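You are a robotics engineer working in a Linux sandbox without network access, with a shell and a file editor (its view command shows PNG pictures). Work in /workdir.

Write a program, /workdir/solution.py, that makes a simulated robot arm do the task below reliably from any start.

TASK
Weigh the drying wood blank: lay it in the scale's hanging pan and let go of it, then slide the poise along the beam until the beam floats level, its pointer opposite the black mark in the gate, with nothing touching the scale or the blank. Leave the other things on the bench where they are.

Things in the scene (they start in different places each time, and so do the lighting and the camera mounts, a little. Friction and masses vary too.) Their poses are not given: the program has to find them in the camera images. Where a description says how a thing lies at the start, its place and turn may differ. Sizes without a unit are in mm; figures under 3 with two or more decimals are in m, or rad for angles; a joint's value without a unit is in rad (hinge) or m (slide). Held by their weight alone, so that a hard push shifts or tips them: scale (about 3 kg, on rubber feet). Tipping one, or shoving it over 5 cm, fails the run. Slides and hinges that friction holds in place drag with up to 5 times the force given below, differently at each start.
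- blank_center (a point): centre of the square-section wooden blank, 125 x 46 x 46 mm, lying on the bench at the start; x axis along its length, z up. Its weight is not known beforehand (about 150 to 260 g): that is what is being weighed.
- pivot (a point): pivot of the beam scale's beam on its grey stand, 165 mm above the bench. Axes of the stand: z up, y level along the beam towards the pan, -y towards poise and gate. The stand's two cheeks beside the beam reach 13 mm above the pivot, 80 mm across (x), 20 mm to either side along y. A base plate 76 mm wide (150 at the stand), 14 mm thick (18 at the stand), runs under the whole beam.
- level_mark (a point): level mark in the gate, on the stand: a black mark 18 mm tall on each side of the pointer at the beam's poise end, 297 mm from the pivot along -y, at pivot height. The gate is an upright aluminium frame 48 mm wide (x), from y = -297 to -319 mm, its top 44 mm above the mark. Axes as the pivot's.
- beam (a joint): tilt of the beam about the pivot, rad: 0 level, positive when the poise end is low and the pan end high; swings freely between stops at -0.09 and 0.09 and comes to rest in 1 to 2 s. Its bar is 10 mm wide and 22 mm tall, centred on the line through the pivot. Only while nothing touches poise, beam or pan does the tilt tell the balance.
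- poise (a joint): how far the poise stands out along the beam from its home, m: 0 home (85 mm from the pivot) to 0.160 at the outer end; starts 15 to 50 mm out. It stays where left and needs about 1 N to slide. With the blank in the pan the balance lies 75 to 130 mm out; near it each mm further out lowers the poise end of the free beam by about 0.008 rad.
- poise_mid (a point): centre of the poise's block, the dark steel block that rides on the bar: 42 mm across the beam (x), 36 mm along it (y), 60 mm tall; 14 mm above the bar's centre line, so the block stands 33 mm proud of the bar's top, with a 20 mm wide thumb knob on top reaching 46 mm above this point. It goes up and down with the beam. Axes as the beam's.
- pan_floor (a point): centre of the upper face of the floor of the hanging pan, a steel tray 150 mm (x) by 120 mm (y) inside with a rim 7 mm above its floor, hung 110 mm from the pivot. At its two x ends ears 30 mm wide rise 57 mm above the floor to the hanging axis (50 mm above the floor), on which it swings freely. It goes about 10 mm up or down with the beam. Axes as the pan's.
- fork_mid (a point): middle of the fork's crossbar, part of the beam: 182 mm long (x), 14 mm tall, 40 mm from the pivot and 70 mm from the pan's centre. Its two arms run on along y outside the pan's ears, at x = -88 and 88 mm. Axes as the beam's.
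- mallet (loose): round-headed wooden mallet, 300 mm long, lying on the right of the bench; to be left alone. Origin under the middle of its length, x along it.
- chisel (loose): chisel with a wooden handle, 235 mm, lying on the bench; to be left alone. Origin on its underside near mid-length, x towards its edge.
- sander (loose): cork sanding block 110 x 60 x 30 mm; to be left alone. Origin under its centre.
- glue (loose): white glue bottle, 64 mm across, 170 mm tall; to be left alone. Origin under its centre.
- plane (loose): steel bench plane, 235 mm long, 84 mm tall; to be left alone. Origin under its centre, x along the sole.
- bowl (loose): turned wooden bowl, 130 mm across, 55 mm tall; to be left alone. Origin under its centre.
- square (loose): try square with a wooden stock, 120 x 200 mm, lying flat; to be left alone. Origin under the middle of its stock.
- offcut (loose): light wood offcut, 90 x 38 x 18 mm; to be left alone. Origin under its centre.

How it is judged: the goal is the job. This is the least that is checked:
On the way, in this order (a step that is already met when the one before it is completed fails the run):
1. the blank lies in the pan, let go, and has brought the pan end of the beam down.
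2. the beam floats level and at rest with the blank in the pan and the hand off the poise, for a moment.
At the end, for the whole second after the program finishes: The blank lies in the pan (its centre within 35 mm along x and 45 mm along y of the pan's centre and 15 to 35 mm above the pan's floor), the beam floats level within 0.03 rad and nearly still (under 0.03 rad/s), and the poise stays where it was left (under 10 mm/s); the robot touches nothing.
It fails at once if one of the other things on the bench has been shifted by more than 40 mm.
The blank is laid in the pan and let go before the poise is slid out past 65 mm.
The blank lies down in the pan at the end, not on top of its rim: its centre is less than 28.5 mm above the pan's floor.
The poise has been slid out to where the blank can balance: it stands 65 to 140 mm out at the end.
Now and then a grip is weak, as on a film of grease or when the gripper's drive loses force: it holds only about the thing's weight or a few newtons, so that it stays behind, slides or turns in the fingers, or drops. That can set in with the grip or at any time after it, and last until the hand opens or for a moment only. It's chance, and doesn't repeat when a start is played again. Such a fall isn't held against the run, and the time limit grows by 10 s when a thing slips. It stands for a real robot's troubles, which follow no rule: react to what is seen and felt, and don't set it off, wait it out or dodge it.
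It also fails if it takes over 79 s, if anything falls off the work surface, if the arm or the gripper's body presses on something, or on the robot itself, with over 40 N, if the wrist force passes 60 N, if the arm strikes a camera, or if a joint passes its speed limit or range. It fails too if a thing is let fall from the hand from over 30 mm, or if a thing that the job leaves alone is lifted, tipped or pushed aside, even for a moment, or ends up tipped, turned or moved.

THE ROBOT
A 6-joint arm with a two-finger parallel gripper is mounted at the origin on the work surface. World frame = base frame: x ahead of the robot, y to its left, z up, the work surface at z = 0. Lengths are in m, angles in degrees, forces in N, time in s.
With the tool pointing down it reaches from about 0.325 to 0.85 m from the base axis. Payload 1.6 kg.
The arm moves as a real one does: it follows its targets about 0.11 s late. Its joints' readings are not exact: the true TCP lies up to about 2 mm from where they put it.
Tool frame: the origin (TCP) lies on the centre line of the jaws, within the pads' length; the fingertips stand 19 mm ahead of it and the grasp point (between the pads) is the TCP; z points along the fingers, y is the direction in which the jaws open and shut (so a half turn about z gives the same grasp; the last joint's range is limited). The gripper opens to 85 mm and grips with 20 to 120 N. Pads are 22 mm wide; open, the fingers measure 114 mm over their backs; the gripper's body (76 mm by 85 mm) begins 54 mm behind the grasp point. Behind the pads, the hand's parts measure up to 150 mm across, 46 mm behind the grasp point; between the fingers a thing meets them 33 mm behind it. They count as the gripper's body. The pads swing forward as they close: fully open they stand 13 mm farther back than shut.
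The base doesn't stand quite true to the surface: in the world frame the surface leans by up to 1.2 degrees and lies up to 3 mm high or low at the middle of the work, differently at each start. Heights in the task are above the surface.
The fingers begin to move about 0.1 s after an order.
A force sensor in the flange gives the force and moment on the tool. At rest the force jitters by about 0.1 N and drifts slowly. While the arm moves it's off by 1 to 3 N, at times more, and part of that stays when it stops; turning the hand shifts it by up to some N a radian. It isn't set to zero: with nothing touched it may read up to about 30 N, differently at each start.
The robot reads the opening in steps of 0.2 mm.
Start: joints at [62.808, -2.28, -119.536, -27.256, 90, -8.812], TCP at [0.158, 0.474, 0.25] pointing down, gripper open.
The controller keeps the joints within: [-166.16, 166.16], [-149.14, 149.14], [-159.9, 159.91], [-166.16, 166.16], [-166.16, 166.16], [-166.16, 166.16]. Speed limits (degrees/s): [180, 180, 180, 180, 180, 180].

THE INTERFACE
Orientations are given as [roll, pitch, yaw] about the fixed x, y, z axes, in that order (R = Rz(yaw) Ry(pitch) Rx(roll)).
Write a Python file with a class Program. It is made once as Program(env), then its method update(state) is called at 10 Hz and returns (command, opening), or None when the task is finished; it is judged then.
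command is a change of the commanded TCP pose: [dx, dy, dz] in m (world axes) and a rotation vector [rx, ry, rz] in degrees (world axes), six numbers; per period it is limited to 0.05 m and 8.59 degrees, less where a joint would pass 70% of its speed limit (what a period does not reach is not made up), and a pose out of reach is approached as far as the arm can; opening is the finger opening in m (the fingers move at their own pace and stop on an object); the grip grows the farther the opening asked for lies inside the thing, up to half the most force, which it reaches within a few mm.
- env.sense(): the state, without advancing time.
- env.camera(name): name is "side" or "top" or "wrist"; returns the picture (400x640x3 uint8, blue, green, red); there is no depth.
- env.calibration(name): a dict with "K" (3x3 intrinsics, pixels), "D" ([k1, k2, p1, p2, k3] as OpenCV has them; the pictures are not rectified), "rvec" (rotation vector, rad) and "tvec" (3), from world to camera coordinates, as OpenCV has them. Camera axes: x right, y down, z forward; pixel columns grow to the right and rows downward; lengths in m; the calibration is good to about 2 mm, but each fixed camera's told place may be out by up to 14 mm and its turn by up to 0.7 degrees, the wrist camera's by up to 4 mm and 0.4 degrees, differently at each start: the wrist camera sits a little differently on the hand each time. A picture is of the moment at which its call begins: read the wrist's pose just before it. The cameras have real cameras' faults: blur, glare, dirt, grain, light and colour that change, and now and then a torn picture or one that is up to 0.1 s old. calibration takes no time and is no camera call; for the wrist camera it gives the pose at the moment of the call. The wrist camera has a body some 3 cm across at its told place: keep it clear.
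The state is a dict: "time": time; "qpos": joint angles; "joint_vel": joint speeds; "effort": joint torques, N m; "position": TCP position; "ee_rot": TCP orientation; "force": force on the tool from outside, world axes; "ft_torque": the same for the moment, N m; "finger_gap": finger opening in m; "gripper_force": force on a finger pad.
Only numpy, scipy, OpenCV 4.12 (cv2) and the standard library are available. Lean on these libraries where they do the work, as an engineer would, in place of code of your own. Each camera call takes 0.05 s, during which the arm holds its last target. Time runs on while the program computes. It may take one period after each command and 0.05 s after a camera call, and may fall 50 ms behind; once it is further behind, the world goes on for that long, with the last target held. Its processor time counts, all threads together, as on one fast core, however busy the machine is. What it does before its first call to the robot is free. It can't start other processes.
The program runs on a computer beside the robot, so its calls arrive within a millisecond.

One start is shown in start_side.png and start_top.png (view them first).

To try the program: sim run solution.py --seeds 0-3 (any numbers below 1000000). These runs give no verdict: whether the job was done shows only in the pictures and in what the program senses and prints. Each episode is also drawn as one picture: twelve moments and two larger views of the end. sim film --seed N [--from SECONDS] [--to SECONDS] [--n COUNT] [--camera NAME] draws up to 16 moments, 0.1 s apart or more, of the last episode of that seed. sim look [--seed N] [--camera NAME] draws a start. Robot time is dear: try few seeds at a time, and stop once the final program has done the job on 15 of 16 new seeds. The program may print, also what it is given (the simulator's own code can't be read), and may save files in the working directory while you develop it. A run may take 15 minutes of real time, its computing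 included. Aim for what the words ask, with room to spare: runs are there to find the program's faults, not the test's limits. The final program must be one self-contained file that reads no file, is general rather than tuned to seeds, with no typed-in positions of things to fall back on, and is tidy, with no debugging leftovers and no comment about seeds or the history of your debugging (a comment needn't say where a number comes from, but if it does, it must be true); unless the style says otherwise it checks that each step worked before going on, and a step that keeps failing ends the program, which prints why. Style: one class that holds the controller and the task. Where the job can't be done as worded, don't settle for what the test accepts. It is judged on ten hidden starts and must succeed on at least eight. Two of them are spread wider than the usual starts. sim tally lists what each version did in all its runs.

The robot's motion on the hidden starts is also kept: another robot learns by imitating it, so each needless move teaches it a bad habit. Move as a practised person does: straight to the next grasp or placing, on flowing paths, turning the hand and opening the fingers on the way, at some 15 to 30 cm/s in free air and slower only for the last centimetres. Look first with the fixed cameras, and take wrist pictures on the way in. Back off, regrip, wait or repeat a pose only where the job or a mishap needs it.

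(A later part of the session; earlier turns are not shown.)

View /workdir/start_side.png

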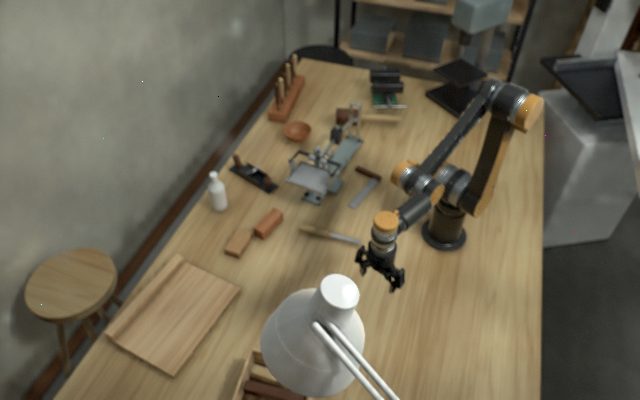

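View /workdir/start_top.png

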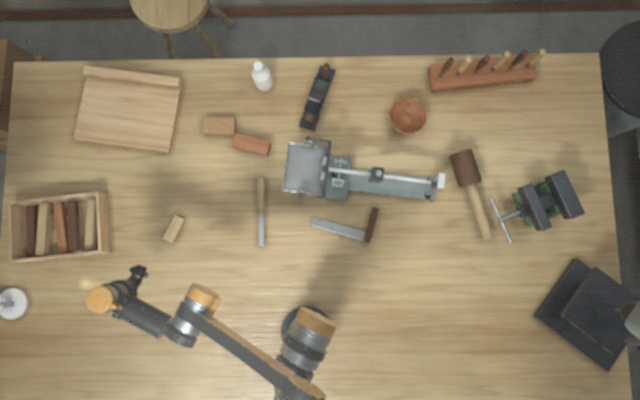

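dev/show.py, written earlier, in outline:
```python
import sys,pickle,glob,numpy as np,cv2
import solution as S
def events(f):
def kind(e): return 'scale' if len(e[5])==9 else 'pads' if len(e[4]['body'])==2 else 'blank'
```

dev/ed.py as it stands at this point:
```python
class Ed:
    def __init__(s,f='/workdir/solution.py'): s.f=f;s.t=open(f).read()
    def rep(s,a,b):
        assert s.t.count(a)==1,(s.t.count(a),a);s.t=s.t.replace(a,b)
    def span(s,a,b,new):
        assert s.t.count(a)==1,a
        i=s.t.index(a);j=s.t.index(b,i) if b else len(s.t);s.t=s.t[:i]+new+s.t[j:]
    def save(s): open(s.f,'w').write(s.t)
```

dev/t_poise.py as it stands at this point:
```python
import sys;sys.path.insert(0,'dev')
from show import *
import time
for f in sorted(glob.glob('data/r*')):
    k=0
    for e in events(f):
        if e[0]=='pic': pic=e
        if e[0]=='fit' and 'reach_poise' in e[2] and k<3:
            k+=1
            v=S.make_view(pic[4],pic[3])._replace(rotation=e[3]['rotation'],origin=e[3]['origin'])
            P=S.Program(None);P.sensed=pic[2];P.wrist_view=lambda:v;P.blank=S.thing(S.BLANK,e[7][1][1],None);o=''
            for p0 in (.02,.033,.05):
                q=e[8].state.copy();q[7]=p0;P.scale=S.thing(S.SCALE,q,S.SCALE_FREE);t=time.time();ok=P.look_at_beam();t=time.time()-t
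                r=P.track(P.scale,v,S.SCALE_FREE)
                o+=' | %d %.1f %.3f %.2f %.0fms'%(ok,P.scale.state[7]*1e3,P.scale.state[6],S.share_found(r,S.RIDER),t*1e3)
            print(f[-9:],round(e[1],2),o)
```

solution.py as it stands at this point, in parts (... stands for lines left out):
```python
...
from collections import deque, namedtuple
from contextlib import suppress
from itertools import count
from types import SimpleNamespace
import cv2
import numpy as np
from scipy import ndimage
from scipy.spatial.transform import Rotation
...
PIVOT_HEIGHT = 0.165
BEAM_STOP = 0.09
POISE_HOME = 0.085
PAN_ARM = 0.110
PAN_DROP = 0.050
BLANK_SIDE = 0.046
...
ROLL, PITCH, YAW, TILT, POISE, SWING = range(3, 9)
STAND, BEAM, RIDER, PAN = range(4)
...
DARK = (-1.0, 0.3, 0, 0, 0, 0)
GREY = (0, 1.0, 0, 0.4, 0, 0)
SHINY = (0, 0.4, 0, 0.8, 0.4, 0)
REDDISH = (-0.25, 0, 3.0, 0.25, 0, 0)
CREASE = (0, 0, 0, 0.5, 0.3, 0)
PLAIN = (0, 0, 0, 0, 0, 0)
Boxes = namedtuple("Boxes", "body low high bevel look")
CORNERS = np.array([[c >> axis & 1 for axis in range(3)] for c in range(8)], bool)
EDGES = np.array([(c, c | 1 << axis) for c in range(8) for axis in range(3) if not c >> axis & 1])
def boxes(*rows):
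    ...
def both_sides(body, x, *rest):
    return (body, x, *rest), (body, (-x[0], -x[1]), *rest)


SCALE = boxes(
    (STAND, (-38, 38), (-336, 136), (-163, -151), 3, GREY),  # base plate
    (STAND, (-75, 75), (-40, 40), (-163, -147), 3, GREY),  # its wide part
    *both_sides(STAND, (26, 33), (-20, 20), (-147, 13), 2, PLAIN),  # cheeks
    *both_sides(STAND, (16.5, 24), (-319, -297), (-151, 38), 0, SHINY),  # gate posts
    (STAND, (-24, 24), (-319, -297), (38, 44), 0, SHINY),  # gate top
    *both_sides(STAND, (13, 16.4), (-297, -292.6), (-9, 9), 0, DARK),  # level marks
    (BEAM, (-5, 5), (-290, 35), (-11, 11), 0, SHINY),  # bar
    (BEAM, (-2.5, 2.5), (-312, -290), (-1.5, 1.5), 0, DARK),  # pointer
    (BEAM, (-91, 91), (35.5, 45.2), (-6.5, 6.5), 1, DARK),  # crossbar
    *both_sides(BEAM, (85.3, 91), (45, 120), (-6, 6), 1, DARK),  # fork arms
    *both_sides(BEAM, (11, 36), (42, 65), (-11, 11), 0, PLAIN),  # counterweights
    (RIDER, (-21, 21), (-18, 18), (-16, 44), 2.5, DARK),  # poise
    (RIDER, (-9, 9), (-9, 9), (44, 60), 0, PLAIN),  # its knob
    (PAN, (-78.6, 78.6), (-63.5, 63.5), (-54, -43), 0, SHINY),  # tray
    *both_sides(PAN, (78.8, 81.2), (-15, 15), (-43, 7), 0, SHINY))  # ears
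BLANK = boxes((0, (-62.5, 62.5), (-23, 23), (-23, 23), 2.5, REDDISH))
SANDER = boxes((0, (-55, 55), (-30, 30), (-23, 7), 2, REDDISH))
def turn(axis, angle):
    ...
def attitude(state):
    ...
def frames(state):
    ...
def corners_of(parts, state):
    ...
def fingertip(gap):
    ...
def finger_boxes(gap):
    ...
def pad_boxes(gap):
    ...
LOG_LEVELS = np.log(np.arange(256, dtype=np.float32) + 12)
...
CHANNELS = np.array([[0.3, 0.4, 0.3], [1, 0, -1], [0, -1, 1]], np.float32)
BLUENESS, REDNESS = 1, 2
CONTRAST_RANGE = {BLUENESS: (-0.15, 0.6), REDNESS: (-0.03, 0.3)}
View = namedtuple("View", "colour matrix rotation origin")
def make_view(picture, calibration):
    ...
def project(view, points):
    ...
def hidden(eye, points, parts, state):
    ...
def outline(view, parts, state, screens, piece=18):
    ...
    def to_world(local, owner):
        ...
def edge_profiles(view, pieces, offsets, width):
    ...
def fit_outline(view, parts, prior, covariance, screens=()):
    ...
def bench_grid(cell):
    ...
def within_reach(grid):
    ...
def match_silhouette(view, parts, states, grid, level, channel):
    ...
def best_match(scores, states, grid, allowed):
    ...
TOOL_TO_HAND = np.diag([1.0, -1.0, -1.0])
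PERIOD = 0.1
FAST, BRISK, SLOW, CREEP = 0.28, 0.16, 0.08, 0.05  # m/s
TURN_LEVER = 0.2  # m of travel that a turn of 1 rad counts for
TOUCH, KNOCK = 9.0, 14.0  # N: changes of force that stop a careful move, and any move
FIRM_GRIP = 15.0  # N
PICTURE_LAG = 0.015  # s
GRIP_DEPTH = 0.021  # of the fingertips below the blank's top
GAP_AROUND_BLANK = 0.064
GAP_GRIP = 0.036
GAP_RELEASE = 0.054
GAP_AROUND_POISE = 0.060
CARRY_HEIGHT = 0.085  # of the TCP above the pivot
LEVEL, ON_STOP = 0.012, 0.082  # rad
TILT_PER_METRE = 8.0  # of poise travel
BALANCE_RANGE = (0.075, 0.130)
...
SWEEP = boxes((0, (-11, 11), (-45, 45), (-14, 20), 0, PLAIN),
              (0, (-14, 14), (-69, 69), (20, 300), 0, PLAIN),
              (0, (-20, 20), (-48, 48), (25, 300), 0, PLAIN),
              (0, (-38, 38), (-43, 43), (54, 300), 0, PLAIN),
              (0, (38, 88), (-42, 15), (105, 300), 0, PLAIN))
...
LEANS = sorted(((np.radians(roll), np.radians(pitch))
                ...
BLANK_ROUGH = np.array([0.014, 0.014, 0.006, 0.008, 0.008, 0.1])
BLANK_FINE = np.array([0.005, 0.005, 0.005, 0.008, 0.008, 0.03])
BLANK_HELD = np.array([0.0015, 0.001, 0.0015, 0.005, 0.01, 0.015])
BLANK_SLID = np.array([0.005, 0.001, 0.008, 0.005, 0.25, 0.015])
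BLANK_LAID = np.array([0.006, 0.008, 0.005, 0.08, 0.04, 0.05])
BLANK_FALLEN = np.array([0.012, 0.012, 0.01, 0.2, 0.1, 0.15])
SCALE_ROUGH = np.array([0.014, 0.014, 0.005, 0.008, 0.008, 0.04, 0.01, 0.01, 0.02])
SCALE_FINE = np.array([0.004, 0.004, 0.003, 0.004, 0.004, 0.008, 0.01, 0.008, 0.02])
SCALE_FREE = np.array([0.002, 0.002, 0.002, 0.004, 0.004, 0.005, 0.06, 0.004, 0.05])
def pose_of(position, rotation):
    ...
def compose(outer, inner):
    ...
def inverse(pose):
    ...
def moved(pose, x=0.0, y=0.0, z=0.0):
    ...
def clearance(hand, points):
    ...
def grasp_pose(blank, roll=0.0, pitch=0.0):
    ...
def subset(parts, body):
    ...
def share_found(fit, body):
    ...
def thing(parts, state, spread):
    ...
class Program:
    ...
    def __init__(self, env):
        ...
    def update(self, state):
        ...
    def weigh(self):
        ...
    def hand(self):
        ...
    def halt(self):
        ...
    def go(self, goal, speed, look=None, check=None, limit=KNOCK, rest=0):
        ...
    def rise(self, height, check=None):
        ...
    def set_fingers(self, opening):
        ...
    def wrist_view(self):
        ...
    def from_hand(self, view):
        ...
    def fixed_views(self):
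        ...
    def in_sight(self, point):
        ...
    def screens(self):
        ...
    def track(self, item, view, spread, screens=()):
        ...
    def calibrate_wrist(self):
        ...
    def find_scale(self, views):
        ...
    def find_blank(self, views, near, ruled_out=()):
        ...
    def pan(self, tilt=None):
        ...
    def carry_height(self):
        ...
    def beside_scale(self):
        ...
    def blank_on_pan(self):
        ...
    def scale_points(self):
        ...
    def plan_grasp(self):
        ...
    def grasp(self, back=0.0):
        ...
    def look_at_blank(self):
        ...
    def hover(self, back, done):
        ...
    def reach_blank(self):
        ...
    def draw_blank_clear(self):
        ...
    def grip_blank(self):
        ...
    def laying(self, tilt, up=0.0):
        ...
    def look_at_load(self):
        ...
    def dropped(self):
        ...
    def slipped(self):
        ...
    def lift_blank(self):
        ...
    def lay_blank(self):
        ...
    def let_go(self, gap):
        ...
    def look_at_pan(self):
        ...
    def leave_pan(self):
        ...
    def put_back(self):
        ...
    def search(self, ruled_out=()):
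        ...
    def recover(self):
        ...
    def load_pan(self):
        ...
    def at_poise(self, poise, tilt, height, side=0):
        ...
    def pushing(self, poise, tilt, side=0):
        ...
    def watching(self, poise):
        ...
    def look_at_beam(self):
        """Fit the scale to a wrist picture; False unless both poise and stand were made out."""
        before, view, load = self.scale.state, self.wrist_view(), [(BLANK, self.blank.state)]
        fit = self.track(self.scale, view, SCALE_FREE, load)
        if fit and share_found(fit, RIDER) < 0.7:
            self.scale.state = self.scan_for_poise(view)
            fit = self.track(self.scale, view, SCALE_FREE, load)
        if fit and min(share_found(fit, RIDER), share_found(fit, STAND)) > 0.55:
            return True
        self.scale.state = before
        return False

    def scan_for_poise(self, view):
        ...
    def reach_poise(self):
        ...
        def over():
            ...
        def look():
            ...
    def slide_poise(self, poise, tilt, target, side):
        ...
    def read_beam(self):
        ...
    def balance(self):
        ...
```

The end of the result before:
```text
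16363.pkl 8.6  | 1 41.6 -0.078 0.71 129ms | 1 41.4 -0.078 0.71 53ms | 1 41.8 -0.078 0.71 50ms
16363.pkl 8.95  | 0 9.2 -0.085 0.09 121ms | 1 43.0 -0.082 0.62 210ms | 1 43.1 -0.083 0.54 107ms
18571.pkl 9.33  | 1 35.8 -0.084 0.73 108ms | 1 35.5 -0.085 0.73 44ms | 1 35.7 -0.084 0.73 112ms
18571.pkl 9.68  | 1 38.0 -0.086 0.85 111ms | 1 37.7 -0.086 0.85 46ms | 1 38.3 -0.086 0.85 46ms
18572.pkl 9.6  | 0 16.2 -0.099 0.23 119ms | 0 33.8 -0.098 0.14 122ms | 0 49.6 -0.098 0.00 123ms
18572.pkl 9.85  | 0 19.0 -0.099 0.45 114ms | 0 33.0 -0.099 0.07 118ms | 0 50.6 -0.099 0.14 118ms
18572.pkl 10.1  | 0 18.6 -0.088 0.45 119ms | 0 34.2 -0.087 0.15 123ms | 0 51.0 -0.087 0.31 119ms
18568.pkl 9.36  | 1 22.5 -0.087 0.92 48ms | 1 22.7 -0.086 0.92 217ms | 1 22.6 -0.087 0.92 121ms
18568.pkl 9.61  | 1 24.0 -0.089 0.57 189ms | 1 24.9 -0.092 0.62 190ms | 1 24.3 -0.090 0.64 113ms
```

```bash
cd /workdir; export OMP_NUM_THREADS=1 OPENBLAS_NUM_THREADS=1; cat > dev/t_p2.py <<'E'
import sys;sys.path.insert(0,'dev')
from show import *
ims=[]
for f,t,p in (('18572',10.1,.018),('16363',8.95,.043),('18568',9.61,.024),('18571',20,None),('18568',20,None),('18568',13,None)):
    for e in events(f):
        if e[0]=='pic': pic=e
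        if e[0]=='fit' and kind(e)=='scale' and e[1]>t-.02:
            v=S.make_view(pic[4],pic[3])._replace(rotation=e[3]['rotation'],origin=e[3]['origin'])
            q=e[8].state.copy();q[7]=p or q[7]
            r=S.fit_outline(v,S.SCALE,q,e[6],[(S.finger_boxes(pic[2]['finger_gap']),e[7][0][1])]);print(r.state.round(4),S.share_found(r,2),S.share_found(r,0),S.share_found(r,1))
            ims.append(cv2.resize(overlay(pic,e,r)[120:400,150:640 if 0 else 470],None,fx=2,fy=2));break
cv2.imwrite('m.png',np.vstack([np.hstack(ims[:3]),np.hstack(ims[3:])]))
E
python3 dev/t_p2.py
```

View /workdir/m.png

```text
[ 0.4685 -0.0576  0.1617  0.0018 -0.0171  0.0441 -0.0872  0.0185 -0.0053] 0.5454545454545454 0.891566265060241 0.9746835443037974
[ 0.5155  0.0437  0.1682  0.0067 -0.0024 -0.1812 -0.0812  0.043  -0.0437] 0.6153846153846154 0.9058823529411765 0.8227848101265823
[ 0.5484  0.0042  0.1639  0.0033  0.0118  0.1912 -0.0883  0.0243  0.009 ] 0.6428571428571429 0.8181818181818182 0.6962025316455697
[ 0.4308  0.0171  0.1661 -0.001   0.0083 -0.101   0.0041  0.0859 -0.0148] 0.3125 0.9142857142857143 0.9574468085106383
[ 0.5458  0.0036  0.1615  0.0057  0.0091  0.1905  0.0044  0.1149 -0.0021] 0.9333333333333333 0.8857142857142857 0.813953488372093
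[ 0.5459  0.0042  0.1619  0.0039  0.0097  0.191  -0.0166  0.1219 -0.0021] 0.9333333333333333 0.8229166666666666 0.875
```

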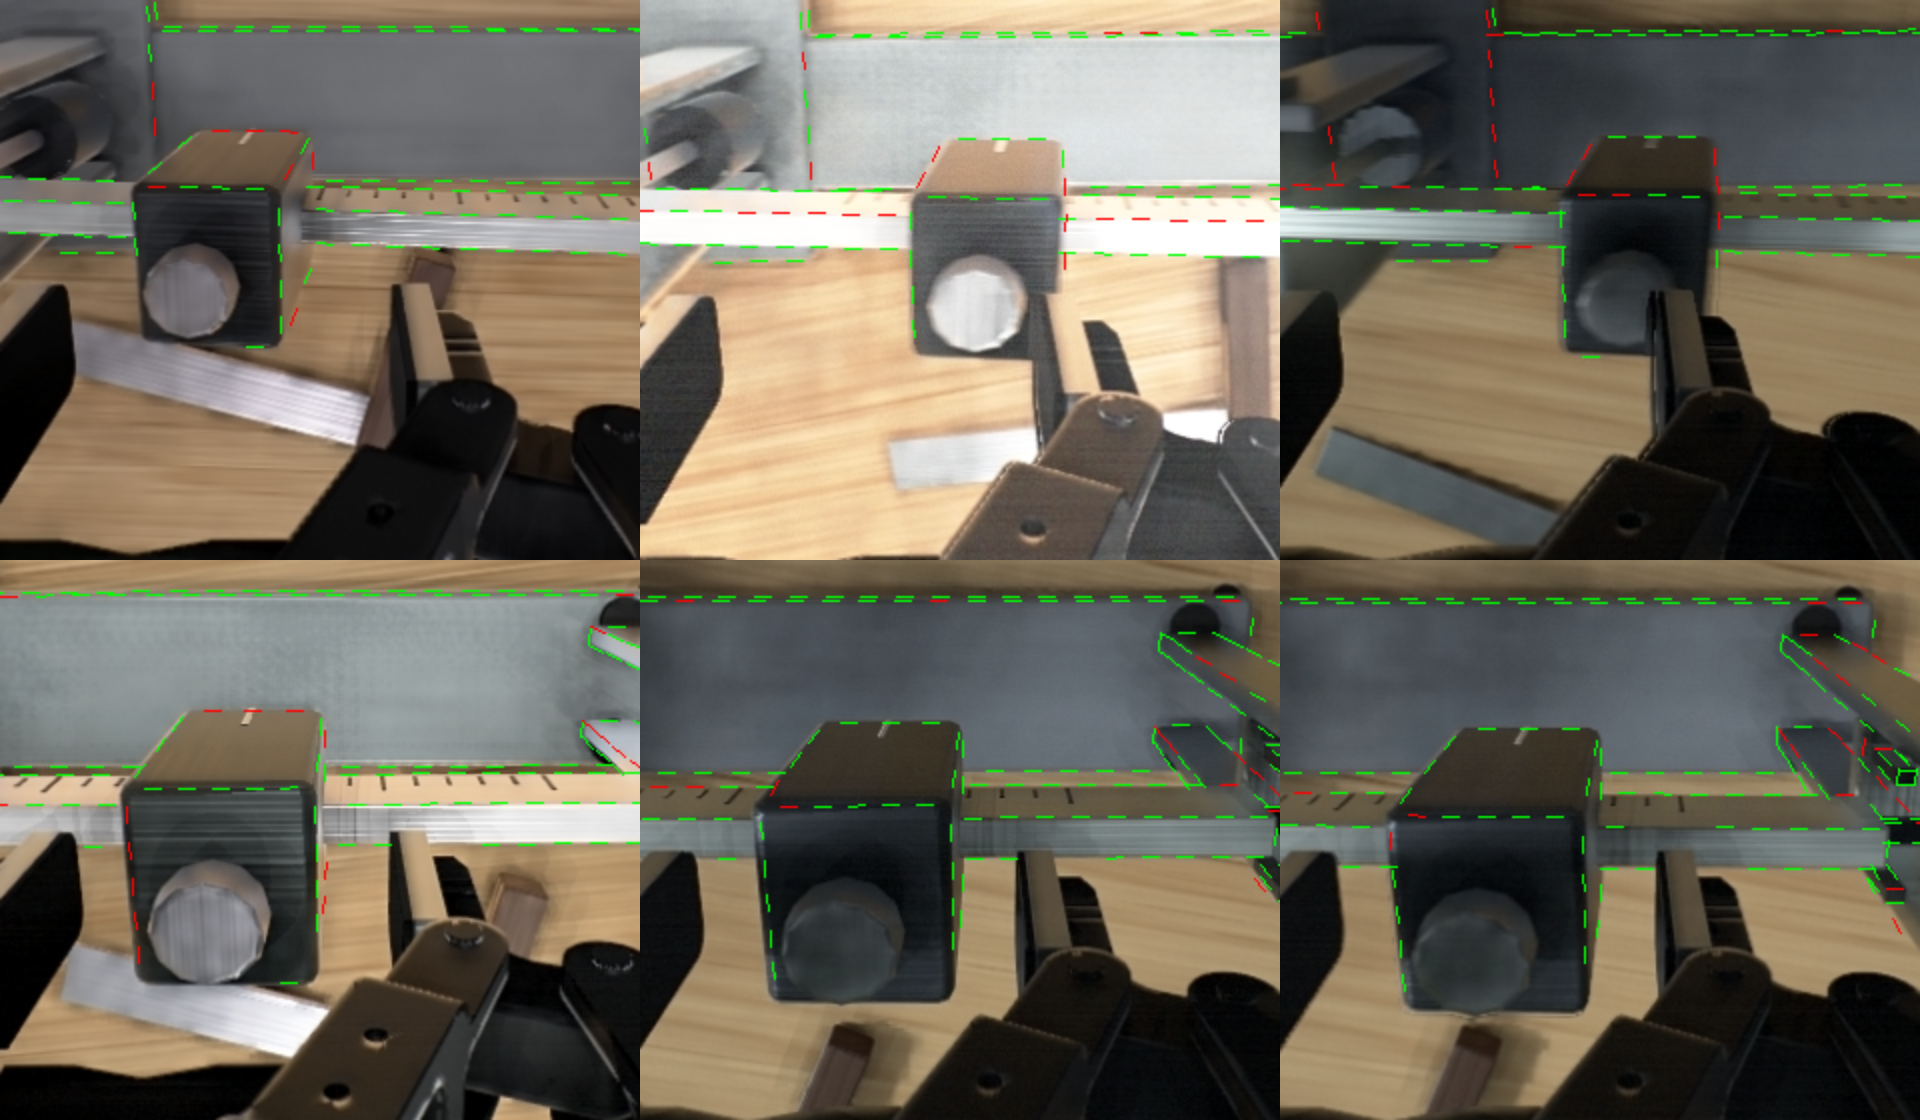

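```bash
cd /workdir; export OMP_NUM_THREADS=1 OPENBLAS_NUM_THREADS=1; python3 - <<'E'
import sys;sys.path.insert(0,'dev')
from ed import Ed
e=Ed()
e.rep('''    (RIDER, (-21, 21), (-18, 18), (-16, 44), 2.5, DARK),  # poise
''','''    (RIDER, (-20, 20), (-17, 17), (-15, 42), 0, PLAIN),  # poise, whose sides mirror the bench
    (RIDER, (-20.5, 20.5), (-17.7, 17.7), (42.8, 43), 0, DARK),  # its top
    (RIDER, (-20.5, 20.5), (-17.7, 17.7), (-15.2, -15), 0, SHINY),  # its foot
''')
e.save()
E
python3 dev/t_poise.py; python3 dev/t_p2.py
```

View /workdir/m.png

```text
16363.pkl 8.6  | 0 20.2 -0.078 0.33 117ms | 0 41.1 -0.078 0.52 119ms | 0 42.6 -0.080 0.48 126ms
16363.pkl 8.95  | 1 43.1 -0.083 0.94 118ms | 1 42.7 -0.081 0.94 46ms | 1 43.1 -0.082 0.94 47ms
18571.pkl 9.33  | 1 35.7 -0.082 0.57 124ms | 1 35.5 -0.083 0.62 114ms | 1 35.6 -0.083 0.57 120ms
18571.pkl 9.68  | 1 37.5 -0.085 0.90 110ms | 1 37.6 -0.085 0.95 43ms | 1 37.8 -0.086 0.90 45ms
18572.pkl 9.6  | 1 16.3 -0.097 0.50 109ms | 1 16.5 -0.097 0.55 114ms | 1 16.4 -0.097 0.50 120ms
18572.pkl 9.85  | 1 17.2 -0.094 0.70 109ms | 1 17.3 -0.095 0.70 108ms | 1 17.3 -0.095 0.70 110ms
18572.pkl 10.1  | 1 18.5 -0.087 0.82 49ms | 1 18.1 -0.084 0.82 120ms | 1 18.4 -0.086 0.82 115ms
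18568.pkl 9.36  | 1 23.4 -0.087 0.56 115ms | 1 22.6 -0.095 0.72 118ms | 1 22.2 -0.093 0.68 125ms
18568.pkl 9.61  | 1 25.5 -0.096 0.76 111ms | 1 26.0 -0.097 0.76 48ms | 1 25.7 -0.097 0.76 116ms
[ 0.4686 -0.0575  0.1616  0.0017 -0.0164  0.0441 -0.0875  0.0182 -0.0061] 0.8181818181818182 0.891566265060241 0.9746835443037974
[ 0.5155  0.0437  0.1681  0.0068 -0.0025 -0.1812 -0.0809  0.0429 -0.045 ] 0.9411764705882353 0.9080459770114943 0.825
[ 0.5485  0.0047  0.1633  0.0025  0.0126  0.1909 -0.0912  0.0248  0.0128] 0.6470588235294118 0.8051948051948052 0.7215189873417721
[ 0.4308  0.0172  0.1663 -0.0009  0.0078 -0.1009  0.0043  0.0854 -0.0148] 0.92 0.9339622641509434 0.9583333333333334
[ 0.5461  0.004   0.1619  0.005   0.01    0.1905  0.0014  0.1149 -0.0021] 0.9130434782608695 0.8476190476190476 0.8636363636363636
[ 0.5458  0.0041  0.1618  0.0036  0.0094  0.1915 -0.0147  0.1218 -0.0021] 0.9545454545454546 0.8229166666666666 0.8809523809523809
```

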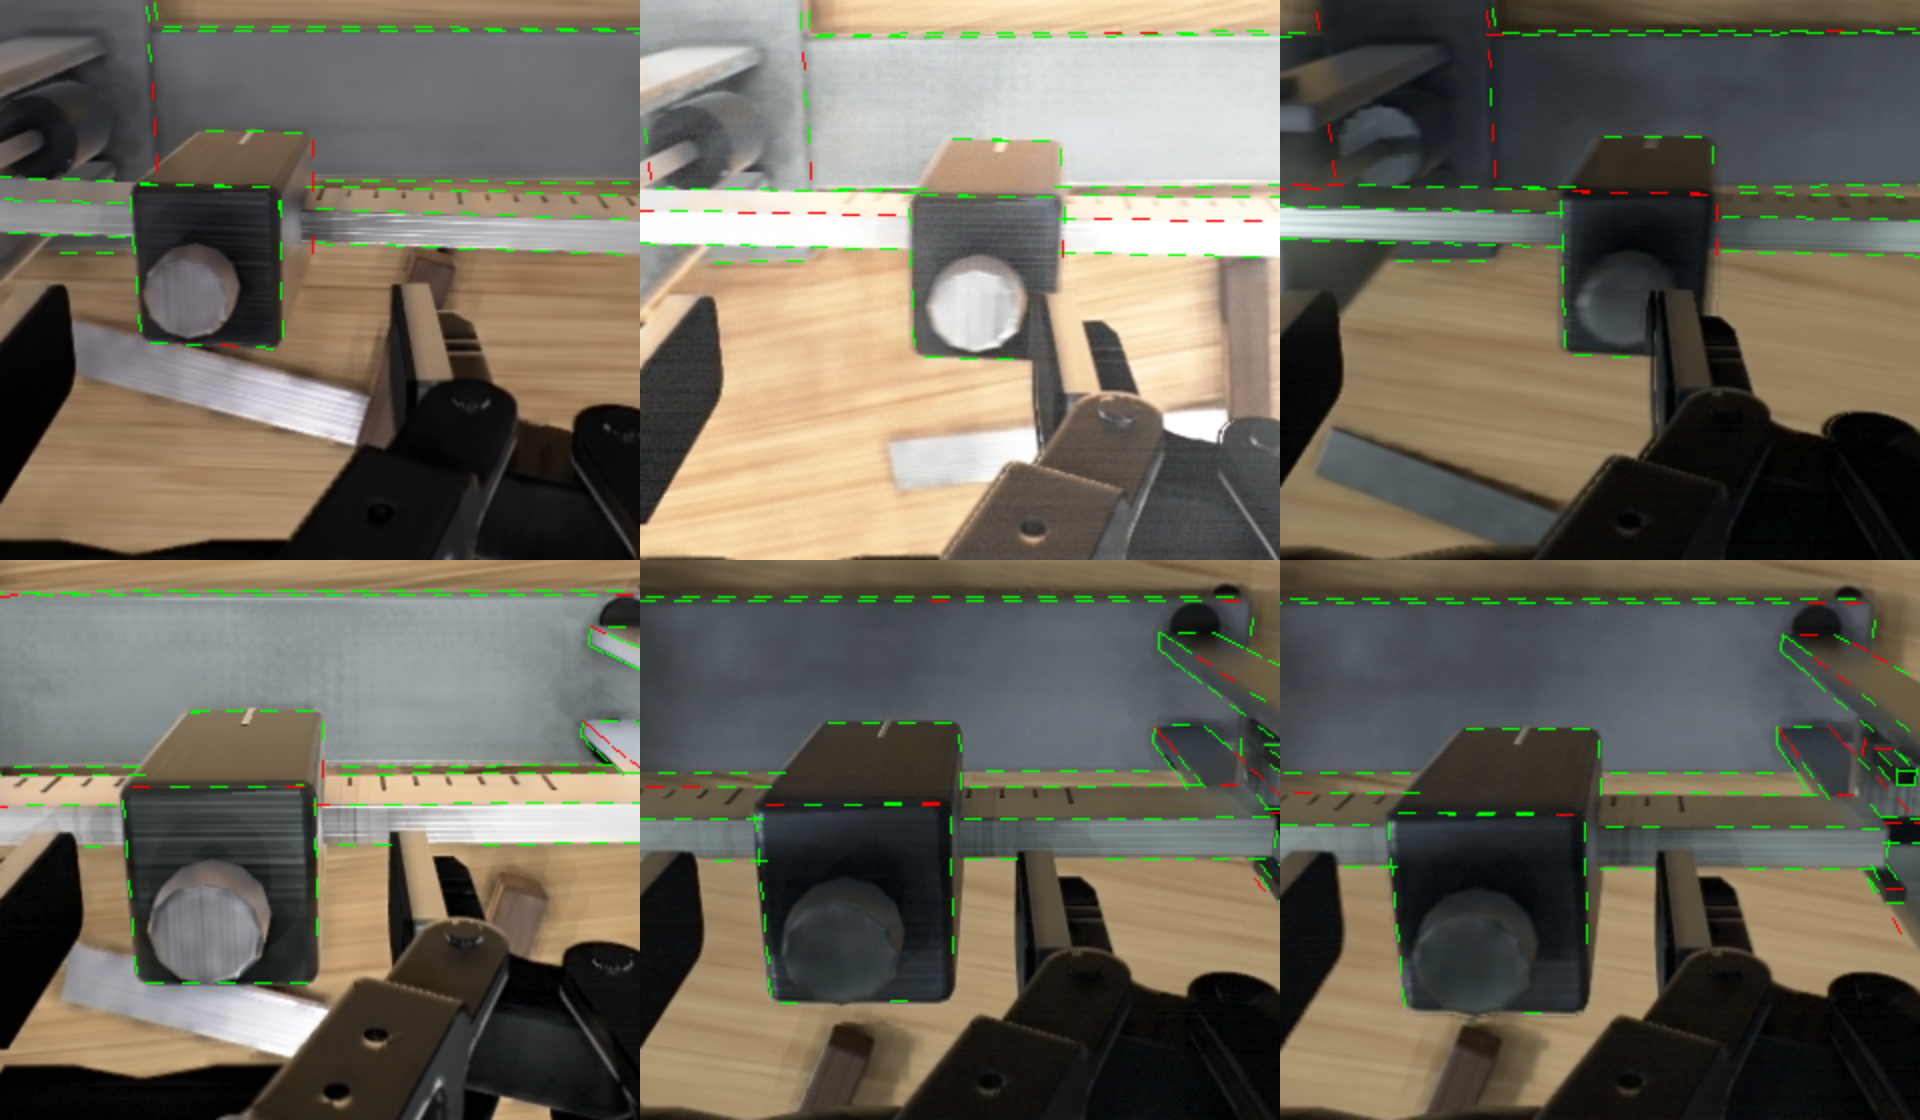

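```bash
cd /workdir; sed -i 's/share_found(fit, RIDER) < 0.7/share_found(fit, RIDER) < 0.6/; s/share_found(fit, STAND)) > 0.55/share_found(fit, STAND)) > 0.5/' solution.py; sim run dev/rec.py --seeds 2-3; sim run dev/rec.py --seeds 20-23
```

```text
seed 2: ran (10.17 s, 0.53 s of it while the program computed)
  peaks (forces smoothed over 0.04 s; joint_speed as a share of its limit): {'wrist_N': 4.8, 'joint_speed': 0.21}
  printed:
    /workdir/data/r1799218612_29106.pkl
    Stopped: the wrist camera can't make out the pan
    end 8.8
seed 3: ran (26.41 s, 0.61 s of it while the program computed)
  peaks (forces smoothed over 0.04 s; joint_speed as a share of its limit): {'wrist_N': 6.46, 'joint_speed': 0.21}
  printed:
    /workdir/data/r1799218612_29105.pkl
    Poise 98.2 mm out, beam tilt +0.019 rad.
    Poise 93.8 mm out, beam tilt -0.014 rad.
    Poise 98.3 mm out, beam tilt +0.027 rad.
    Poise 95.2 mm out, beam tilt +0.003 rad.
    end 25.1
seed 2 drawn, picture: /workdir/pics/film_34_2.png
seed 3 drawn, picture: /workdir/pics/film_34_3.png
2 run
seed 20: ran (24.49 s, 0.59 s of it while the program computed)
  peaks (forces smoothed over 0.04 s; joint_speed as a share of its limit): {'wrist_N': 6.33, 'joint_speed': 0.24}
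  printed:
    /workdir/data/r1799218659_2544.pkl
    Poise 99.4 mm out, beam tilt -0.086 rad.
    Poise 121.9 mm out, beam tilt +0.088 rad.
    Poise 104.4 mm out, beam tilt -0.036 rad.
    Poise 109.0 mm out, beam tilt +0.002 rad.
    end 23.2
seed 21: ran (25.01 s, 0.51 s of it while the program computed)
  peaks (forces smoothed over 0.04 s; joint_speed as a share of its limit): {'wrist_N': 4.65, 'joint_speed': 0.21}
  printed:
    /workdir/data/r1799218659_2545.pkl
    Poise 99.7 mm out, beam tilt +0.090 rad.
    Poise 80.5 mm out, beam tilt -0.019 rad.
    Poise 86.3 mm out, beam tilt +0.022 rad.
    Poise 84.0 mm out, beam tilt +0.003 rad.
    end 23.7
seed 22: ran (22.41 s, 0.61 s of it while the program computed)
  peaks (forces smoothed over 0.04 s; joint_speed as a share of its limit): {'wrist_N': 5.16, 'joint_speed': 0.31}
  printed:
    /workdir/data/r1799218659_2547.pkl
    Poise 100.9 mm out, beam tilt -0.059 rad.
    Poise 109.4 mm out, beam tilt +0.014 rad.
    Poise 106.6 mm out, beam tilt -0.009 rad.
    end 21.1
seed 23: ran (11.93 s, 0.53 s of it while the program computed)
  peaks (forces smoothed over 0.04 s; joint_speed as a share of its limit): {'wrist_N': 3.89, 'joint_speed': 0.46}
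  printed:
    /workdir/data/r1799218659_2548.pkl
    Stopped: the wrist camera can't make out the pan
    end 10.6
seed 20 drawn, picture: /workdir/pics/film_38_20.png
seed 21 drawn, picture: /workdir/pics/film_38_21.png
seed 22 drawn, picture: /workdir/pics/film_38_22.png
seed 23 drawn, picture: /workdir/pics/film_38_23.png
4 run
```

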